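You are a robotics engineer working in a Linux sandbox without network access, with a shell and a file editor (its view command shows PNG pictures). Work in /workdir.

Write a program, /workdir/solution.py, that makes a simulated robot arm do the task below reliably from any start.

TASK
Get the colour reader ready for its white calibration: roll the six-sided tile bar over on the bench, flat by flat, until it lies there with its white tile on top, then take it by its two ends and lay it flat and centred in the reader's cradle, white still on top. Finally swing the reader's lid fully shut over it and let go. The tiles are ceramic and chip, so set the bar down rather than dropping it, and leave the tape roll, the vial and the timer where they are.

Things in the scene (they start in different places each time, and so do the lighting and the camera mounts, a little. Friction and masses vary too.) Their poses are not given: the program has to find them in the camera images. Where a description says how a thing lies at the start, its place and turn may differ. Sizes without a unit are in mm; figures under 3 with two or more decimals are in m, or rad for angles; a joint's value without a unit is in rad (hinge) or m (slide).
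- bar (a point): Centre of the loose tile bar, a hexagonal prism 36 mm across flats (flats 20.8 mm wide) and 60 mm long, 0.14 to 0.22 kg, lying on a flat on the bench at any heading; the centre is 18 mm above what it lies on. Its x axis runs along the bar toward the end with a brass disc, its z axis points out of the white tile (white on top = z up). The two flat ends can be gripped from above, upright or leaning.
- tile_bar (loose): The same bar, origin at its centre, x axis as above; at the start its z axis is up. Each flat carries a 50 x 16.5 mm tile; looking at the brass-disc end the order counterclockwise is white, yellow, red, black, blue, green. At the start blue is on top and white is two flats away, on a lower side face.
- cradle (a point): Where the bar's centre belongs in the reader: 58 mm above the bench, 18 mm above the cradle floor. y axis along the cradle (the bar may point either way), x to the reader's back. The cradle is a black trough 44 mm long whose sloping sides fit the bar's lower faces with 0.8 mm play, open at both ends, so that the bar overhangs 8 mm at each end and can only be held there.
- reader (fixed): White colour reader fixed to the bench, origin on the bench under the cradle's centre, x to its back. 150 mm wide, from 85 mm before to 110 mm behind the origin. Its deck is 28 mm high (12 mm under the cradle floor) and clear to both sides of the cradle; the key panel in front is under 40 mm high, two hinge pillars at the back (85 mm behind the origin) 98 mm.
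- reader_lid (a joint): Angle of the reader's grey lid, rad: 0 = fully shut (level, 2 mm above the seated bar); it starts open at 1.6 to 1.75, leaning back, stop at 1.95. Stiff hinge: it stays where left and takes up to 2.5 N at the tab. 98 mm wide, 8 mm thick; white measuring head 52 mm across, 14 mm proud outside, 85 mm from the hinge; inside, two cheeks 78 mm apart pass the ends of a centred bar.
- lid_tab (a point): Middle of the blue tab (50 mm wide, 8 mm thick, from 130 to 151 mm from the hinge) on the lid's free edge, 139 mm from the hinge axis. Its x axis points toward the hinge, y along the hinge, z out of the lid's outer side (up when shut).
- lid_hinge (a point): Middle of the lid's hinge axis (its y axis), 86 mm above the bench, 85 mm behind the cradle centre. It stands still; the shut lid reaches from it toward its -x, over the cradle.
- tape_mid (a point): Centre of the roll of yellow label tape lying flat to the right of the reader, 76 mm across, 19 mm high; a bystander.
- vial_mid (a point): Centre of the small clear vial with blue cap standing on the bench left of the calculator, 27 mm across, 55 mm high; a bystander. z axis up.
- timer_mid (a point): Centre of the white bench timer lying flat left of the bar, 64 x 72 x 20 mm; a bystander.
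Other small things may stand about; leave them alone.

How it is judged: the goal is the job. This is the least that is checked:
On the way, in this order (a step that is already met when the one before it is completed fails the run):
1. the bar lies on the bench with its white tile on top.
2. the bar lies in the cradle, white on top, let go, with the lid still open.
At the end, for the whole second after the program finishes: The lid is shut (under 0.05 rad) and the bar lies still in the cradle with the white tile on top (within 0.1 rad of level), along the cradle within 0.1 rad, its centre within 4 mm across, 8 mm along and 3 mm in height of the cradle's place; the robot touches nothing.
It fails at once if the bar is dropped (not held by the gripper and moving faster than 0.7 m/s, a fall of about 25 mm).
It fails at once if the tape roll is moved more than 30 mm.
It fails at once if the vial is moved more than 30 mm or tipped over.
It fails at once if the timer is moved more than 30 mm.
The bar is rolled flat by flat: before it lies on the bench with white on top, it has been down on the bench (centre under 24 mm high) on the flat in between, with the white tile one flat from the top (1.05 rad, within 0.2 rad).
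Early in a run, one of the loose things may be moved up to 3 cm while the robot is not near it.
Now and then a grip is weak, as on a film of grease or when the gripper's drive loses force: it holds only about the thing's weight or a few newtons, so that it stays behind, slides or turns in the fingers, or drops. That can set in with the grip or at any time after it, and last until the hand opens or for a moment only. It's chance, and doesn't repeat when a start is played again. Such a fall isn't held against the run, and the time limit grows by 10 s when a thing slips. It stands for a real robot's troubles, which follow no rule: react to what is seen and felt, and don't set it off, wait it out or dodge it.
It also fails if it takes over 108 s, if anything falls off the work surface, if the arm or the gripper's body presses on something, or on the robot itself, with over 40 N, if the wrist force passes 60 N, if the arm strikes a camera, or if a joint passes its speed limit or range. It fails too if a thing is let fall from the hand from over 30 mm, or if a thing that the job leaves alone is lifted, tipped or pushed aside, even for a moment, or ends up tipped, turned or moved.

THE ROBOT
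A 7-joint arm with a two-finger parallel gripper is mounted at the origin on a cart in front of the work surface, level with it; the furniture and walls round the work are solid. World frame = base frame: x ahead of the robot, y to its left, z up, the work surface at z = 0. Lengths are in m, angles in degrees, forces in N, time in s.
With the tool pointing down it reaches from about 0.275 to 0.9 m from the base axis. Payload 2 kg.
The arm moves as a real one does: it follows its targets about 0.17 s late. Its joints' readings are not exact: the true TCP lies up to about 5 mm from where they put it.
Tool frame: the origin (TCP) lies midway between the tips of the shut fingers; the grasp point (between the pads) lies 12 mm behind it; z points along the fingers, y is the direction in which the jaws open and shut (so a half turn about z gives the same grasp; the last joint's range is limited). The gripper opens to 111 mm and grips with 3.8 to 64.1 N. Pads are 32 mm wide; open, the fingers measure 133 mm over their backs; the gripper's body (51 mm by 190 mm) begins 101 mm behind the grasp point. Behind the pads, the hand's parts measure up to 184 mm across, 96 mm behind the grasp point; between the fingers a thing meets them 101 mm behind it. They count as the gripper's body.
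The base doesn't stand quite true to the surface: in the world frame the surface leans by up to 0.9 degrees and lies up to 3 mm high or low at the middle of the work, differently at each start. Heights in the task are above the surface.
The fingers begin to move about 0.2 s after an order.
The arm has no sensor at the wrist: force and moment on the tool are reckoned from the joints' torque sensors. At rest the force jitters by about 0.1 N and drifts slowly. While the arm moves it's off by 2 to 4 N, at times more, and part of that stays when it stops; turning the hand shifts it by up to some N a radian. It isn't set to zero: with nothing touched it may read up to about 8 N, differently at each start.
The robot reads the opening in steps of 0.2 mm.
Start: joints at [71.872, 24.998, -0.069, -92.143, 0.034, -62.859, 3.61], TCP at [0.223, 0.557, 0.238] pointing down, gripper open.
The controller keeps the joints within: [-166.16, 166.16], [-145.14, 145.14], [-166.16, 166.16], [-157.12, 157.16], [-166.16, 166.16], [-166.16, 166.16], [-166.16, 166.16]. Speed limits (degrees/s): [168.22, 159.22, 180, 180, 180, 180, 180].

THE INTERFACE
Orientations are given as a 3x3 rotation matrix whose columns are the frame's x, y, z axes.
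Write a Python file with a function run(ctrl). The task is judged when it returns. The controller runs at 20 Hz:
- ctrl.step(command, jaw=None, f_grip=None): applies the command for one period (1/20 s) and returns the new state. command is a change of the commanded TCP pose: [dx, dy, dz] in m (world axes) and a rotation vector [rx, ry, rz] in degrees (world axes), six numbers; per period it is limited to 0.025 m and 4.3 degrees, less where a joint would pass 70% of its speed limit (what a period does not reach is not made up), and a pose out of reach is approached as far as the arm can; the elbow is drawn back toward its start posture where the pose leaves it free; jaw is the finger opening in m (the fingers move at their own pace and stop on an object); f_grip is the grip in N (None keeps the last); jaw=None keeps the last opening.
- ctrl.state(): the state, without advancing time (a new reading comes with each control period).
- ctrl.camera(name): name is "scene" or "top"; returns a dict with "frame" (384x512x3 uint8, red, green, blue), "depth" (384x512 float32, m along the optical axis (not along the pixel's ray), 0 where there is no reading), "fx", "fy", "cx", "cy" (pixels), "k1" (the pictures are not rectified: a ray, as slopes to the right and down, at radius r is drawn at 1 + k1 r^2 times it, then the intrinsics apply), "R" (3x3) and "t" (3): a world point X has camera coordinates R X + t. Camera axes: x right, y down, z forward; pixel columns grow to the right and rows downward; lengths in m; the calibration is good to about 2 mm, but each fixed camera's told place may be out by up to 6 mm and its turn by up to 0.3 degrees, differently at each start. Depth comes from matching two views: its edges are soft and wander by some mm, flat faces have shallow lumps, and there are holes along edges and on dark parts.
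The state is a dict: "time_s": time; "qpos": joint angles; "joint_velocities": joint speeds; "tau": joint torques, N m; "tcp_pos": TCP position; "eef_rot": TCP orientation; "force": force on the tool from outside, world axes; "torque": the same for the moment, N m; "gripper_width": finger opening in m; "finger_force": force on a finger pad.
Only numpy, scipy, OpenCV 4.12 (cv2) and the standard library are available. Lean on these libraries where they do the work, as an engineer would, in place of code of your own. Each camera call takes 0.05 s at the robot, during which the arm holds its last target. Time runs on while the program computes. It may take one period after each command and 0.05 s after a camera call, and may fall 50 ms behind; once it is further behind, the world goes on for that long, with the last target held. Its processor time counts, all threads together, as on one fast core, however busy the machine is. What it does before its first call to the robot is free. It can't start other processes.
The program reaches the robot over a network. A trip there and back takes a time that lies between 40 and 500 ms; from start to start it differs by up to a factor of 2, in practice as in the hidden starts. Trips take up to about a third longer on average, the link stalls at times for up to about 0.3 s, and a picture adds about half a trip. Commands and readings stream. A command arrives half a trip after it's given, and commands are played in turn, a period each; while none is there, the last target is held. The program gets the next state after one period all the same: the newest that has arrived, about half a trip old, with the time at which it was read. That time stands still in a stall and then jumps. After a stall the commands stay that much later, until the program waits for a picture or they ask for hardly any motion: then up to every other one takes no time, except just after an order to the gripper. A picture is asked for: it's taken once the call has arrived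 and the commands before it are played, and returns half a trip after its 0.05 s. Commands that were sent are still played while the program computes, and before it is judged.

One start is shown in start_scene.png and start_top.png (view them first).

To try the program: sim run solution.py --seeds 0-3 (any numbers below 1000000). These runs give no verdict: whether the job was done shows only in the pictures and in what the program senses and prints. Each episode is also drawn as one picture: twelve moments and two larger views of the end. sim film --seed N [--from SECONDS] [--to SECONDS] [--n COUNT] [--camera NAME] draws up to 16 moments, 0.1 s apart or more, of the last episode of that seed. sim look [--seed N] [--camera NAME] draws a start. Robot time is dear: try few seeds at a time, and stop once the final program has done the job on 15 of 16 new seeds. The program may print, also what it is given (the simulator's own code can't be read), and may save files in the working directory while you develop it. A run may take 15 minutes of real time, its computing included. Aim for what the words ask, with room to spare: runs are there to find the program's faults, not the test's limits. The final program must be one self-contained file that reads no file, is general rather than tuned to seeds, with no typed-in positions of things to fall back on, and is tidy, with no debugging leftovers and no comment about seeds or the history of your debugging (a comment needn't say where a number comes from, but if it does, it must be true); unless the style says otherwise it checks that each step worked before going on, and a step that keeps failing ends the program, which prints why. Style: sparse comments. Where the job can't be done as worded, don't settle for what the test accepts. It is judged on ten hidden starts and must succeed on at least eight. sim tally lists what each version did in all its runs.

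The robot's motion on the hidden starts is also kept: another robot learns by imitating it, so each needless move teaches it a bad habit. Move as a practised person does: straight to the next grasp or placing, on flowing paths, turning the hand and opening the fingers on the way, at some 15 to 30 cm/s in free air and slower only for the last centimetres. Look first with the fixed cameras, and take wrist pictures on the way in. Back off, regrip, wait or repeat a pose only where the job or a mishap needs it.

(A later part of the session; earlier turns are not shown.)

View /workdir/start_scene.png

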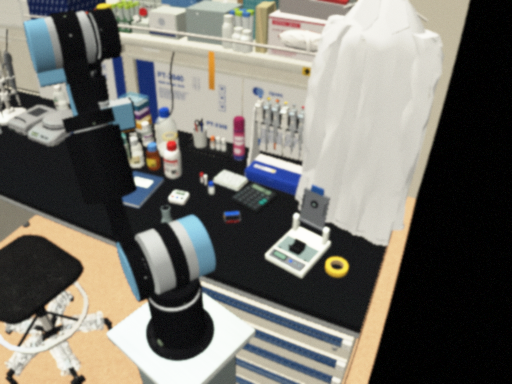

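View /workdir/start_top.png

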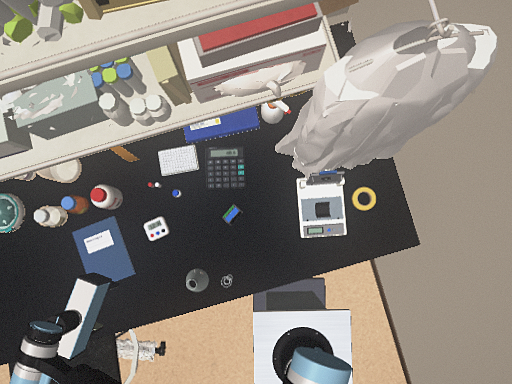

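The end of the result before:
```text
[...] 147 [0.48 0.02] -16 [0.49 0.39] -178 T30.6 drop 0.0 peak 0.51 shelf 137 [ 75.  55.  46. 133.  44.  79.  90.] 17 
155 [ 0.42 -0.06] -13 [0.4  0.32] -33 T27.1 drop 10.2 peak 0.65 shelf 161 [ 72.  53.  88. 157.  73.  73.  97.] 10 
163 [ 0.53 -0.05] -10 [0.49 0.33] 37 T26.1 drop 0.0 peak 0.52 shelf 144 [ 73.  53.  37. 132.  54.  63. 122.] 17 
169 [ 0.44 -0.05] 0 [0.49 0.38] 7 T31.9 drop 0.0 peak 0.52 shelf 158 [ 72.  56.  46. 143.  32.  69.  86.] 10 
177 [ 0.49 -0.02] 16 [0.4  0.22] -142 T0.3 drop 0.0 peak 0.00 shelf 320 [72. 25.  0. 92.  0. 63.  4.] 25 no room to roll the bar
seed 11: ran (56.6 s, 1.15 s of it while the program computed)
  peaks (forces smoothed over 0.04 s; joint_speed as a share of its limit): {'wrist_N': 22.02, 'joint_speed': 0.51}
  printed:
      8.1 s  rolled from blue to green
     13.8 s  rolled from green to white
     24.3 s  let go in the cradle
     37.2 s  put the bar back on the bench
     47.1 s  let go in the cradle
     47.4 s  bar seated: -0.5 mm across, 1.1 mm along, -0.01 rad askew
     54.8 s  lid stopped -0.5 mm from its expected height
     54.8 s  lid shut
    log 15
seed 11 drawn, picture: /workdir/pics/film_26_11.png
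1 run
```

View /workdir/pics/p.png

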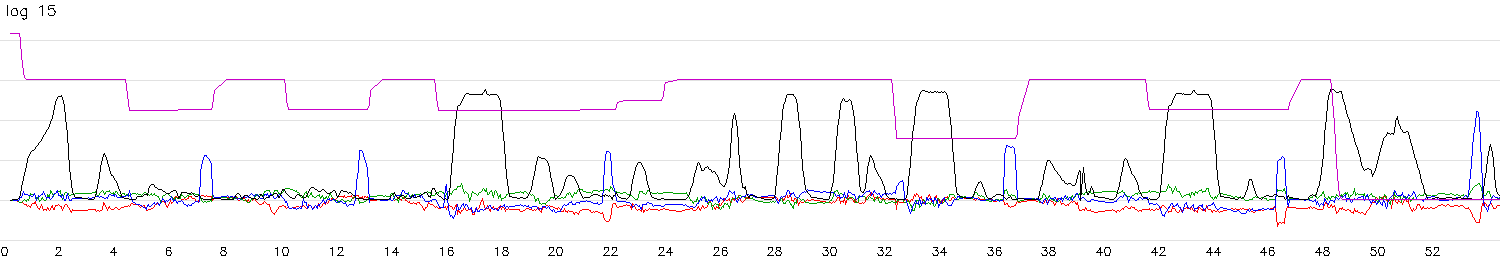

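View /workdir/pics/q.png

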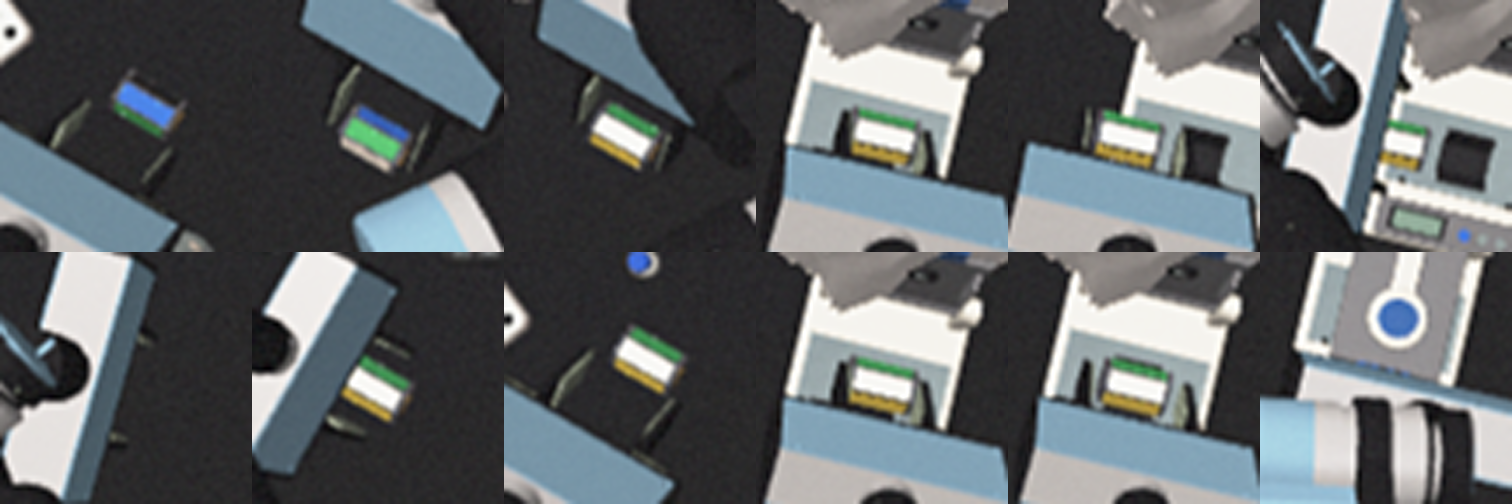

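```bash
cd /workdir; sed -n '1,/^# -.* job/p' solution.py; awk 'length>120{print FILENAME": "FNR}' solution.py
```

```text
"""Roll the tile bar white side up, seat it in the colour reader and shut the lid.

All planning is in the bench frame as the top camera sees it. A hand pose is
(x, y, z, heading, lean): the point between the pads where the bar's centre is held,
the bearing square to the jaws, and how far the wrist leans toward that bearing.
"""
from collections import namedtuple
from itertools import product

import cv2
import numpy as np
from scipy.interpolate import Akima1DInterpolator, BPoly
from scipy.ndimage import map_coordinates
from scipy.optimize import least_squares, minimize
from scipy.spatial import KDTree
from scipy.spatial.transform import Rotation

DEG = np.pi / 180
PERIOD = 0.05
UP = np.array([0.0, 0.0, 1.0])

TILES = ("white", "yellow", "red", "black", "blue", "green")
WHITE, BLACK = 0, 3
FLAT = 60 * DEG
APOTHEM, CORNER, BAR_LENGTH = 0.018, 0.0208, 0.060
TILE_HALF = (0.025, 0.00825)

DECK, SEAT, RIM = 0.028, 0.058, 0.056
HINGE_X, HINGE_Z = 0.085, 0.086
LID_HALF_THICK, LID_REACH, TAB_RADIUS = 0.004, 0.151, 0.139
LID_OPEN, LID_STOP = 1.75, 1.95

JOINT_AXES = np.array([UP, (0, 1, 0), UP, (0, -1, 0), UP, (0, -1, 0), UP])
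JOINT_SPEEDS = 0.52 * DEG * np.array([168, 159, 180, 180, 180, 180, 180])
POSTURE_PULL = 0.55 * np.array([0, 1, 1, 1, 1, 1, 0])
SHOULDER_Z, UPPER_ARM, FOREARM, WRIST = 0.3076, 0.5282, 0.4222, 0.3552
LINKS = np.array([(0, 0, SHOULDER_Z), (0, 0.09, UPPER_ARM), (0, 0, 0), (0, -0.078, FOREARM),
                  (0, 0, 0), (0, -0.05, WRIST), (0, 0, 0)])
FOREARM_OFFSET, WRIST_MIN_RADIUS, WRIST_EASY_RADIUS = 0.05, 0.24, 0.45

HOLD_DEPTH, SIDE_DEPTH = 0.001, 0.006
PAD_HALF = 0.016
FACE_X, FACE_HALF_Y, FACE_Z = 0.0255, 0.089, (-0.218, -0.127)

JAW_OPEN, JAW_GRIP = 0.080, 0.025
GRIP_FIRM, GRIP_LIGHT = 12.0, 6.0
VIEW_ANGLE = 23 * DEG
STANDOFF, HOVER, ROLL_GAP = 0.055, 0.020, 0.0035
FAST, SLOW, TURN_RATE, LEAN_RATE, RAMP = 0.27, 0.11, 75 * DEG, 52 * DEG, 0.4
SHIFTS = [np.zeros(3)] + [d * np.array([np.cos(a), np.sin(a), 0])
                          for d in (0.015, 0.03, 0.05) for a in np.arange(0, 360, 45) * DEG]

Bar = namedtuple("Bar", "pos heading top roll")
Reader = namedtuple("Reader", "pos heading")


class Failure(Exception):
    pass


# ---------------------------------------------------------------- geometry

def wrap(angle, span=2 * np.pi):
    return (angle + span / 2) % span - span / 2


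def bearing(angle):
    return np.array([np.cos(angle), np.sin(angle), 0.0])


def yaw(angle):
    return np.column_stack([bearing(angle), bearing(angle + np.pi / 2), UP])


def to_bench(thing, local):
    return thing.pos + np.asarray(local) @ yaw(thing.heading).T


def to_local(thing, points):
    return (points - thing.pos) @ yaw(thing.heading)


def grid(*axes):
    return np.stack(np.meshgrid(*axes, indexing="ij"), -1).reshape(-1, len(axes))


def rectangle(half_x, half_y, margin, count):
    """Points along the four sides of a rectangle, set out from it by margin."""
    along = np.linspace(-0.85, 0.85, count)
    return np.vstack([grid(half_x * along, [-half_y - margin, half_y + margin], [0]),
                      grid([-half_x - margin, half_x + margin], half_y * along, [0])])


def tool_frame(pose):
    rot = Rotation.from_euler("ZYX", [pose[3], pose[4], np.pi]).as_matrix()
    return pose[:3] + HOLD_DEPTH * rot[:, 2], rot


def backed_off(pose, distance):
    return np.r_[pose[:3] - distance * tool_frame(pose)[1][:, 2], pose[3:]]


def moved(pose, shift):
    return np.r_[pose[:3] + shift, pose[3:]]


def curve(start, goal, *controls, lean_early=False):
    """Bezier path between two poses; the heading is reached early."""
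    u = np.linspace(0, 1, 60)
    points = np.array([start[:3], *controls, goal[:3]])
    turned = np.sin(np.minimum(u / 0.85, 1) * np.pi / 2) if controls else u
    leaned = np.sin(np.minimum(u / 0.6, 1) * np.pi / 2) if lean_early else u
    return np.c_[BPoly(points[:, None], [0, 1])(u), start[3:] + np.c_[turned, leaned] * (goal[3:] - start[3:])]


def hand_boxes(opening, holding=False):
    """Lower and upper corners, in the tool frame, of boxes round fingers, body and wrist."""
    inner, outer = opening / 2, opening / 2 + 0.012
    boxes = [[(-PAD_HALF, inner, -0.11), (PAD_HALF, outer, 0)],
             [(-PAD_HALF, -outer, -0.11), (PAD_HALF, -inner, 0)],
             [(-0.026, -0.095, -0.22), (0.026, 0.095, -0.108)],
             [(-0.03, -0.03, -0.3), (0.03, 0.03, -0.22)],
             [(-0.065, -0.065, -0.42), (0.065, 0.065, -0.3)]]
    if holding:
        boxes.append([(-0.019, -0.03, -0.021), (0.019, 0.03, 0.017)])
    return np.array(boxes)


def kinematics(joints):
    """TCP position, orientation and Jacobian in the robot's frame."""
    rot, pos, axes, pivots = np.eye(3), np.zeros(3), [], []
    for turn, axis, link in zip(Rotation.from_rotvec(JOINT_AXES * joints[:, None]).as_matrix(), JOINT_AXES, LINKS):
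        axes.append(rot @ axis)
        pivots.append(pos)
        rot = rot @ turn
        pos = pos + rot @ link
    return pos, rot * [-1, -1, 1], np.hstack([np.cross(axes, pos - pivots), axes]).T


def forearm(pose):
    """Points along the forearm, roughly: the elbow swings out to the side the wrist leans to."""
    wrist = backed_off(pose, WRIST)[:3]
    azimuth = np.arctan2(wrist[1], wrist[0])
    out, rise = np.hypot(*wrist[:2]), wrist[2] - SHOULDER_Z
    span = np.hypot(out, rise)
    cosine = (UPPER_ARM ** 2 + span ** 2 - FOREARM ** 2) / (2 * UPPER_ARM * span)
    slope = np.arctan2(rise, out) + np.arccos(np.clip(cosine, -1, 1))
    elbow = SHOULDER_Z * UP + UPPER_ARM * (np.cos(slope) * bearing(azimuth) + np.sin(slope) * UP)
    left = bearing(azimuth + np.pi / 2)
    elbow += 0.7 * ((wrist - pose[:3]) @ left) * left
    return np.linspace(wrist, elbow, 20) + FOREARM_OFFSET * left


def forearm_hides(pose, point, eye):
    sight = (eye - point) / np.linalg.norm(eye - point)
    return np.linalg.norm(np.cross(forearm(pose) - point, sight), axis=1).min() < 0.075


def roll_path(grasp, way, shift):
    """Tip the bar over its leading edge onto the next flat; way is +-1 along the heading."""
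    u = np.linspace(0, 1, 60)
    swing = FLAT * (1 + u)
    ahead = way * CORNER * (0.5 - np.cos(swing))
    height = CORNER * (np.sin(swing) - np.sin(FLAT)) + ROLL_GAP * np.minimum(0.45 + 10 * u, 1)
    offset = np.outer(ahead, bearing(grasp[3])) + np.outer(height, UP) + np.outer(u * u * (3 - 2 * u), shift)
    return grasp + np.c_[offset, 0 * u, way * FLAT * u]


def lid_lean(reader, x):
    """Lean that keeps the wrist short of the shelf, yet not so close in that the arm locks up."""
    reach = np.linalg.norm(to_bench(reader, [x, 0, 0]))
    return np.clip(np.arcsin((reach - WRIST_EASY_RADIUS) / WRIST), 8 * DEG, 30 * DEG)


def lid_pose(reader, angle, gap=0.0):
    """Shut fingers resting on the outer side of the tab, clear of the measuring head."""
    lean = lid_lean(reader, HINGE_X - TAB_RADIUS * np.cos(angle))
    radius = np.interp(angle, [0, 0.6, 1.5], [LID_REACH, 0.142, 0.135])
    overhang = (LID_REACH - radius) * np.tan(max(angle + lean - np.pi / 2, 0))
    along, outward = np.array([-np.cos(angle), 0, np.sin(angle)]), np.array([np.sin(angle), 0, np.cos(angle)])
    corner = [HINGE_X, 0, HINGE_Z] + radius * along + (LID_HALF_THICK + overhang + gap) * outward
    tip = corner + PAD_HALF * np.array([np.cos(lean), 0, np.sin(lean)])
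    return backed_off(np.r_[to_bench(reader, tip), reader.heading, -lean], HOLD_DEPTH)


# -------------------------------------------------------------- perception

class Camera:
    def __init__(self, shot, level=np.eye(3), origin=np.zeros(3)):
        self.rot = shot["R"] @ level
        self.eye = -(shot["R"] @ origin + shot["t"]) @ self.rot
        self.focal = np.array([shot["fx"], shot["fy"]])
        self.centre = np.array([shot["cx"], shot["cy"]])
        self.k1 = shot["k1"]
        self.shape = shot["depth"].shape
        drawn = (np.indices(self.shape)[::-1].transpose(1, 2, 0) - self.centre) / self.focal
        slopes = drawn
        for _ in range(3):
            slopes = drawn / (1 + self.k1 * (slopes[..., :1] ** 2 + slopes[..., 1:] ** 2))
        self.rays = np.dstack([slopes, np.ones(self.shape)]) @ self.rot

    def project(self, points):
        local = (points - self.eye) @ self.rot.T
        slopes = local[..., :2] / local[..., 2:]
        return slopes * (1 + self.k1 * (slopes ** 2).sum(-1, keepdims=True)) * self.focal + self.centre

    def sample(self, image, points):
        pixels = self.project(points)
        return map_coordinates(image, [pixels[..., 1], pixels[..., 0]], order=1, mode="nearest")

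    def lift(self, mask, height):
        """Where the rays of the masked pixels pass the given height."""
        rays = self.rays[mask]
        return self.eye + rays * ((height - self.eye[2]) / rays[:, 2])[:, None]

    def heights(self, shot):
        return np.where(shot["depth"] > 0, self.eye[2] + self.rays[..., 2] * shot["depth"], -1).astype(np.float32)

    def outline(self, points, grow):
        mask = np.zeros(self.shape, np.uint8)
        cv2.fillConvexPoly(mask, cv2.convexHull(self.project(points).round().astype(np.int32)), 1)
        return dilate(mask, grow)


def dilate(mask, pixels):
    return cv2.dilate(mask.astype(np.uint8), np.ones((2 * pixels + 1,) * 2, np.uint8)) > 0


def blobs(mask, smallest, largest):
    _, labels, stats, _ = cv2.connectedComponentsWithStats(mask.astype(np.uint8))
    areas = stats[:, cv2.CC_STAT_AREA]
    return [labels == i for i in np.flatnonzero((areas >= smallest) & (areas <= largest))]


def climb(score, start, steps):
    """Local maximum of score near start; steps gives each parameter's scale."""
    simplex = np.vstack([np.zeros(len(start)), np.eye(len(start))])
    best = minimize(lambda v: -score(start + v * steps), simplex[0], method="Nelder-Mead",
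                    options={"initial_simplex": simplex, "xatol": 0.05, "fatol": np.inf})
    return start + best.x * steps, -best.fun


def fit_bench(shot):
    """Rotation that levels the dark bench top, and the middle of its part within reach."""
    camera = Camera(shot)
    points = (camera.eye + camera.rays * shot["depth"][..., None])[::3, ::3]
    dark = shot["frame"][::3, ::3].max(-1) < 85
    reach = np.hypot(points[..., 0], points[..., 1])
    points = points[dark & (abs(points[..., 2]) < 0.025) & (reach > 0.3) & (reach < 0.7)]
    if len(points) < 300:
        raise Failure("the bench is not in view")
    middle = np.r_[points[:, :2].mean(0), 0]
    terms = np.c_[points[:, :2] - middle[:2], np.ones(len(points))]
    a, b, middle[2] = least_squares(lambda w: terms @ w - points[:, 2], np.zeros(3), lambda w: terms,
                                    loss="cauchy", f_scale=0.005).x
    return Rotation.from_rotvec([b, -a, 0]).as_matrix(), middle


def find_reader(camera, shot):
    """The black cradle gives the place, the white housing's sides and front give the heading."""
    grey = shot["frame"].mean(-1, dtype=np.float32)

    def edges(margin):
        return np.vstack([grid(np.linspace(-0.075, 0.05, 40), [-0.075 - margin, 0.075 + margin], [DECK]),
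                          grid([-0.085 - margin], np.linspace(-0.065, 0.065, 40), [DECK])])

    def contrast(v, inner, outer):
        reader = Reader(np.r_[v[:2], 0], v[2])
        return np.mean(camera.sample(grey, to_bench(reader, inner)) - camera.sample(grey, to_bench(reader, outer)))

    found = []
    coarse, fine = (edges(-0.006), edges(0.006)), (edges(-0.002), edges(0.002))
    for blob in blobs(grey < 105, 140, 330):
        if abs(np.median(camera.heights(shot)[blob]) - 0.04) > 0.03:
            continue
        patch = dilate(blob, 1)
        dark, bright = np.median(grey[blob]), np.median(grey[dilate(blob, 3) & ~patch])
        cover = np.clip((bright - grey[patch]) / (bright - dark) * 1.4 - 0.2, 0, 1)
        centre = np.average(camera.lift(patch, (DECK + RIM) / 2), 0, cover)[:2]
        start = max((np.r_[centre, a] for a in np.arange(-180, 180, 4) * DEG), key=lambda v: contrast(v, *coarse))
        fit, score = climb(lambda v: contrast(v, *fine), start, np.array([0.002, 0.002, 2 * DEG]))
        found.append((score, Reader(np.r_[centre, 0], fit[2])))
    score, reader = max(found, key=lambda f: f[0], default=(0, None))
    return reader if score > 60 else None


def tile_maps(frame):
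    """How much each pixel looks like each tile, 0 to 1."""
    r, g, b = cv2.split(frame.astype(np.float32))
    maps = {"white": (np.minimum(np.minimum(r, g), b) - 100) / 110,
            "yellow": (np.minimum(r, g) - b - 20) / 90,
            "red": (r - np.maximum(g, b) - 10) / 80,
            "blue": (b - np.maximum(r, g) - 10) / 80,
            "green": (g - np.maximum(r, b) - 5) / 60}
    return {TILES.index(name): np.clip(image, 0, 1) for name, image in maps.items()}


TILE_INSIDE = grid(np.linspace(-0.023, 0.023, 13), np.linspace(-0.006, 0.006, 4), [0])
TILE_POINTS = APOTHEM * UP + np.vstack([TILE_INSIDE, rectangle(*TILE_HALF, 0.003, 13)])


def tile_contrasts(camera, maps, bar):
    """For the top tile and its neighbours, how much better the colour fits on it than round it."""
    result = {}
    for side in (-1, 0, 1):
        tile = (bar.top + side) % 6
        if tile != BLACK:
            c, s = np.cos(side * FLAT + bar.roll), np.sin(side * FLAT + bar.roll)
            seen = camera.sample(maps[tile], to_bench(bar, TILE_POINTS @ [[1, 0, 0], [0, c, s], [0, -s, c]]))
            result[side] = seen[:len(TILE_INSIDE)].mean() - seen[len(TILE_INSIDE):].mean()
    return result


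def bar_score(camera, maps, bar):
    return sum((value - 0.15) * (1 if side else 1.5) for side, value in tile_contrasts(camera, maps, bar).items())


def refine_bar(camera, maps, bar, free_roll=False):
    def trial(v):
        return Bar(np.r_[v[:2], bar.pos[2]], v[2], bar.top, v[3] if free_roll else 0.0)

    n = 4 if free_roll else 3
    start, steps = np.r_[bar.pos[:2], bar.heading, bar.roll], np.array([0.002, 0.002, 4 * DEG, 10 * DEG])
    return trial(climb(lambda v: bar_score(camera, maps, trial(v)), start[:n], steps[:n])[0])


def find_bar(camera, shot, height_at, near=None):
    """Try each tile-shaped patch of colour as the top tile or either of its neighbours."""
    maps, heights = tile_maps(shot["frame"]), camera.heights(shot)
    guesses = []
    for tile in maps.keys() - {WHITE}:
        for blob in map(np.nonzero, blobs((maps[tile] > 0.45) & (heights < 0.13), 14, 150)):
            points = camera.lift(blob, 2 * APOTHEM)
            variances, axes = np.linalg.eigh(np.cov(points[:, :2].T))
            width, length = np.sqrt(12 * abs(variances))
            if not (0.04 < length < 0.066 and width < 0.025):
                continue
            axis = np.arctan2(axes[1, 1], axes[0, 1])
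            z = height_at(points.mean(0), axis)
            for side, heading in product((-1, 0, 1), (axis, axis + np.pi)):
                middle = camera.lift(blob, z + APOTHEM * np.cos(side * FLAT)).mean(0)
                pos = np.r_[middle[:2], z] + APOTHEM * np.sin(side * FLAT) * bearing(heading + np.pi / 2)
                if near is None or np.linalg.norm(pos - near) < 0.04:
                    guesses.append(Bar(pos, heading, (tile - side) % 6, 0.0))
    guesses.sort(key=lambda bar: -bar_score(camera, maps, bar))
    for guess in guesses[:2]:
        bar = refine_bar(camera, maps, guess)
        contrasts = tile_contrasts(camera, maps, bar)
        if sum(value > (0.3 if side else 0.5) for side, value in contrasts.items()) >= 2 and contrasts.get(0, 1) > 0.5:
            return bar
    return None


def find_hand(camera, shot, tcp, rot):
    """Level offset of the gripper's pale blue side from where the joints put it."""
    side = np.sign((camera.eye - tcp) @ rot[:, 0])
    middle = tcp + rot @ [side * FACE_X, 0, np.mean(FACE_Z)]

    def face(points):
        return middle + points[:, :1] * rot[:, 2] + points[:, 1:2] * rot[:, 1]

    covered = dilate(camera.heights(shot) > middle[2] + 0.11, 3).astype(np.float32)
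    frame = shot["frame"].astype(np.float32)
    half_z = np.ptp(FACE_Z) / 2
    inside = face(grid(np.linspace(-0.02, 0.02, 5), np.linspace(-0.075, 0.075, 21)))
    colours = np.column_stack([camera.sample(channel, inside) for channel in cv2.split(frame)])
    bluish = (colours[:, 1:].min(1) - colours[:, 0] > 12) & (camera.sample(covered, inside) == 0)
    inner, outer = (face(rectangle(half_z + m, FACE_HALF_Y, m, 25)) for m in (-0.002, 0.002))
    seen = camera.sample(covered, inner) == 0
    if abs(rot[2, 0]) < 0.3 or bluish.sum() < 8 or seen.reshape(2, -1).sum(1).min() < 7:
        return None
    unlike = np.linalg.norm(frame - np.median(colours[bluish], 0), axis=-1)

    def contrast(v):
        shift = (v @ np.eye(2, 3))[..., None, :]
        return np.mean(camera.sample(unlike, outer[seen] + shift) - camera.sample(unlike, inner[seen] + shift), -1)

    trials = grid(*[np.linspace(-0.018, 0.018, 19)] * 2)
    offset, score = climb(contrast, trials[contrast(trials).argmax()], np.full(2, 0.001))
    return np.r_[offset, 0] if score > 60 else None


def lid_is_down(camera, shot, reader):
    """The blue spot on the measuring head lies over the cradle."""
    spot = grid(*[np.linspace(-0.008, 0.008, 5)] * 2, [HINGE_Z + 0.018])
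    return camera.sample(tile_maps(shot["frame"])[TILES.index("blue")], to_bench(reader, spot)).mean() > 0.4


class Clutter:
    """Everything the hand must keep clear of, as points."""

    def __init__(self, camera, shot, reader, bar, hand):
        self.camera = camera
        span = np.linspace(-1, 1, 15)
        housing = np.vstack([grid(0.0125 + 0.0975 * span, 0.075 * span, [DECK]),
                             grid([-0.08, -0.07, -0.06], 0.07 * span, [0.04]),
                             grid(0.022 * span[::2], 0.022 * span[::2], [0.05])])
        back = np.vstack([grid([0.073, 0.097], 0.07 * span, [0.06, 0.08, 0.098]),
                          grid([0.06, 0.085], 0.049 * span, np.linspace(0.1, HINGE_Z + LID_REACH, 10))])
        self.on_reader = camera.outline(to_bench(reader, np.vstack([housing * [1, 1, 0], housing, back])), 3)

        heights = camera.heights(shot)
        high = (heights > 0.3) & (cv2.morphologyEx(heights, cv2.MORPH_GRADIENT, np.ones((3, 3))) < 0.04)
        _, labels = cv2.connectedComponents(dilate(heights > 0.2, 3).astype(np.uint8))
        own = labels[tuple(camera.project(backed_off(hand, 0.17)[:3]).round().astype(int)[::-1])]
        high &= (labels != own) & (heights < 0.7) & (np.indices(high.shape) % 3 == 0).all(0)
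        overhead = camera.lift(high, heights[high])
        overhead = overhead[np.hypot(*overhead[:, :2].T) > 0.3]
        self.overhead = KDTree(np.vstack([overhead, overhead - 0.045 * UP]))
        self.fixed = to_bench(reader, np.vstack([housing, back]))
        self.tops = np.zeros(camera.shape, np.float32)
        self.update(shot, bar, hand)

    def update(self, shot, bar, hand):
        """Take over what this picture shows; what the arm hides stays as it was."""
        camera, heights = self.camera, self.camera.heights(shot)
        tcp, rot = tool_frame(hand)
        hidden = dilate(heights > 0.22, 7)
        for box in hand_boxes(JAW_OPEN):
            hidden |= camera.outline(tcp + grid(*box.T) @ rot.T, 4)
        bright = cv2.blur(shot["frame"].max(-1), (2, 2))
        bench = np.median(bright[abs(heights) < 0.008])
        solid = (bright > bench + 35) | (cv2.medianBlur(heights, 5) > 0.016)
        solid &= ~dilate(cv2.medianBlur(np.where(shot["depth"] > 0, heights, 0), 5) < -0.03, 5)
        # Depth flattens thin things and drops out on glass, so both are taken as taller.
        tops = np.maximum(1.2 * cv2.dilate(cv2.blur(heights.clip(0), (2, 2)), np.ones((5, 5))), 0.02)
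        holes = dilate(cv2.blur((solid & (shot["depth"] == 0)).astype(np.float32), (5, 5)) > 0.3, 3)
        opaque = dilate(cv2.erode(shot["frame"].max(-1), np.ones((3, 3))) > 160, 7)
        tops = np.maximum(tops, holes * np.where(opaque, 0.06, 0.13))
        self.tops[~hidden] = (tops * solid)[~hidden]
        self.tops[self.on_reader] = 0
        self.tops[camera.outline(to_bench(bar, grid([-0.03, 0.03], [-0.02, 0.02], [-APOTHEM, APOTHEM])), 3)] = 0
        mask = (self.tops > 0) & (np.indices(camera.shape).sum(0) % 2 == 0)
        points = np.vstack([self.fixed, camera.lift(mask, self.tops[mask]), camera.lift(mask, self.tops[mask] / 2)])
        self.points = points.astype(np.float32)

    def clearance(self, path, opening, holding=False):
        """Least distance from the hand to anything along a path; negative when they overlap."""
        boxes = hand_boxes(opening, holding)
        middles, halves = boxes.mean(1), np.ptp(boxes, axis=1) / 2
        frames = [tool_frame(pose) for pose in path]
        least = min(np.hypot(*(tcp - WRIST * rot[:, 2])[:2]) for tcp, rot in frames) - WRIST_MIN_RADIUS
        arm = np.vstack([np.vstack([forearm(pose)[::2], backed_off(pose, WRIST)[:3]]) for pose in path])
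        least = min(least, self.overhead.query(arm, distance_upper_bound=0.12)[0].min() - 0.05)
        for middle, half in zip(middles, halves):
            centres = np.array([tcp + rot @ middle for tcp, rot in frames])
            reach = np.linalg.norm(half) + 0.03
            close = self.points[((self.points > centres.min(0) - reach) & (self.points < centres.max(0) + reach)).all(1)]
            for centre, (_, rot) in zip(centres, frames) if len(close) else ():
                x, y, z = (abs((close - centre) @ rot) - half).T
                least = min(least, np.maximum(np.maximum(x, y), z).min())
        return least


def roomiest(options, clearance, enough, what):
    """The first option with room enough, else the one with the most."""
    best, most = None, -np.inf
    for option in options:
        room = clearance(option)
        if room >= enough:
            return option
        if room > most:
            best, most = option, room
    if most < -0.008:
        raise Failure(f"no room to {what}")
    return best


# ------------------------------------------------------------------ motion

class Arm:
    def __init__(self, ctrl, level, origin):
        self.ctrl, self.level, self.origin = ctrl, level, origin.copy()
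        self.state = ctrl.state()
        self.posture = self.state["qpos"] * DEG
        self.jaw, self.grip, self.held = JAW_OPEN, GRIP_FIRM, BAR_LENGTH
        self.adopt_reading()

    def measured(self):
        return (self.state["tcp_pos"] - self.origin) @ self.level, self.level.T @ self.state["eef_rot"]

    def measured_pose(self):
        tcp, rot = self.measured()
        return np.r_[tcp - HOLD_DEPTH * rot[:, 2], np.arctan2(rot[0, 1], -rot[1, 1]), -np.arcsin(rot[2, 0])]

    def adopt_reading(self):
        self.target = self.state["tcp_pos"], self.state["eef_rot"]
        self.pose = self.measured_pose()

    def recalibrate(self, offset):
        """The hand turns out to be this far from where it was thought to be."""
        self.origin -= self.level @ offset
        self.pose = moved(self.pose, offset)

    def robot_frame(self, pose):
        tcp, rot = tool_frame(pose)
        return self.origin + self.level @ tcp, self.level @ rot

    def step(self, pose):
        tcp, rot = self.robot_frame(pose)
        turn = Rotation.from_matrix(rot @ self.target[1].T).as_rotvec(degrees=True)
        self.state = self.ctrl.step(np.r_[tcp - self.target[0], turn], jaw=self.jaw, f_grip=self.grip)
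        self.target, self.pose = (tcp, rot), pose

    def wait(self, done, seconds):
        for _ in range(round(seconds / PERIOD)):
            if done():
                return True
            self.step(self.pose)
        return done()

    def settle(self):
        """Come to rest, and take over any motion that the controller left out."""
        for _ in range(18):
            before = self.state
            self.step(self.pose)
            crept = np.linalg.norm(self.state["tcp_pos"] - before["tcp_pos"])
            if 0 < crept < 0.0005 and np.linalg.norm(self.measured_pose()[:3] - self.pose[:3]) < 0.0025:
                return
        if self.state["time_s"] > before["time_s"]:
            self.adopt_reading()

    def rehearse(self, path, speed):
        """Time for each piece of a path at which no joint has to hurry, and the joints at its end."""
        change = np.diff(path, axis=0)
        spans = np.max([np.linalg.norm(change[:, :3], axis=1) / speed, abs(change[:, 4]) / LEAN_RATE,
                        np.hypot(change[:, 3], change[:, 4]) / TURN_RATE], 0)
        joints, stretched = self.state["qpos"] * DEG, []
        for pose, span in zip(path, np.r_[0, spans]):
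            tcp, rot, jacobian = kinematics(joints)
            goal, goal_rot = self.robot_frame(pose)
            error = np.r_[goal - tcp, Rotation.from_matrix(goal_rot @ rot.T).as_rotvec()]
            pull = POSTURE_PULL * (self.posture - joints) * span
            turn = pull + jacobian.T @ np.linalg.solve(jacobian @ jacobian.T + 1e-5 * np.eye(6), error - jacobian @ pull)
            joints = joints + turn
            stretched.append(max(span, (abs(turn) / JOINT_SPEEDS).max()))
        return np.array(stretched[1:]), joints

    def timed(self, path, speed):
        """A pose for each period, easing in and out."""
        marks = np.r_[0, np.cumsum(self.rehearse(path, speed)[0] + 1e-6)]
        cruise = np.ones(int(marks[-1] / PERIOD) + 1)
        rate = np.convolve(cruise, np.hanning(round(RAMP / PERIOD) + 3)[1:-1])
        progress = np.cumsum(rate) / rate.sum() * marks[-1]
        return np.column_stack([np.interp(progress, marks, column) for column in path.T])

    def follow(self, path, speed, stop=lambda: False):
        """Returns False if stop() cut the move short."""
        for pose in self.timed(path, speed):
            self.step(pose)
            if stop():
                return False
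        return True

    def touch(self, depth, speed, lead, threshold, press=0.0):
        """Sink, never more than lead ahead of the arm, until something pushes back; returns where, or None."""
        floor, forces = self.pose[2] - depth, []
        for _ in range(round((2 * depth / speed + 1.5) / PERIOD)):
            height = self.measured_pose()[2]
            if height < self.pose[2] + lead + 0.002:
                forces.append(self.state["force"][2])
                if forces[-1] - min(forces[-10:]) > threshold:
                    self.step(np.r_[self.pose[:2], height - press, self.pose[3:]])
                    return height
            if height < floor + 0.0008:
                break
            z = min(self.pose[2], max(self.pose[2] - speed * PERIOD, height - lead, floor))
            self.step(moved(self.pose, (z - self.pose[2]) * UP))
        return None

    def holding(self):
        return self.state["gripper_width"] > self.held - 0.008

    def close(self, size):
        """Returns whether the fingers stopped on something of the given size."""
        self.jaw, self.held = JAW_GRIP, size
        shut = self.wait(lambda: self.state["gripper_width"] < size + 0.002
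                         and (self.state["finger_force"] > 0.5 or not self.holding()), 1.2)
        return shut and self.holding()

    def open(self):
        self.jaw = JAW_OPEN
        if not self.wait(lambda: self.state["gripper_width"] > self.held + 0.004, 2.0):
            raise Failure("the fingers do not open")
        self.grip = GRIP_FIRM


# --------------------------------------------------------------------- job
solution.py: 448
solution.py: 534
solution.py: 702
solution.py: 860
```

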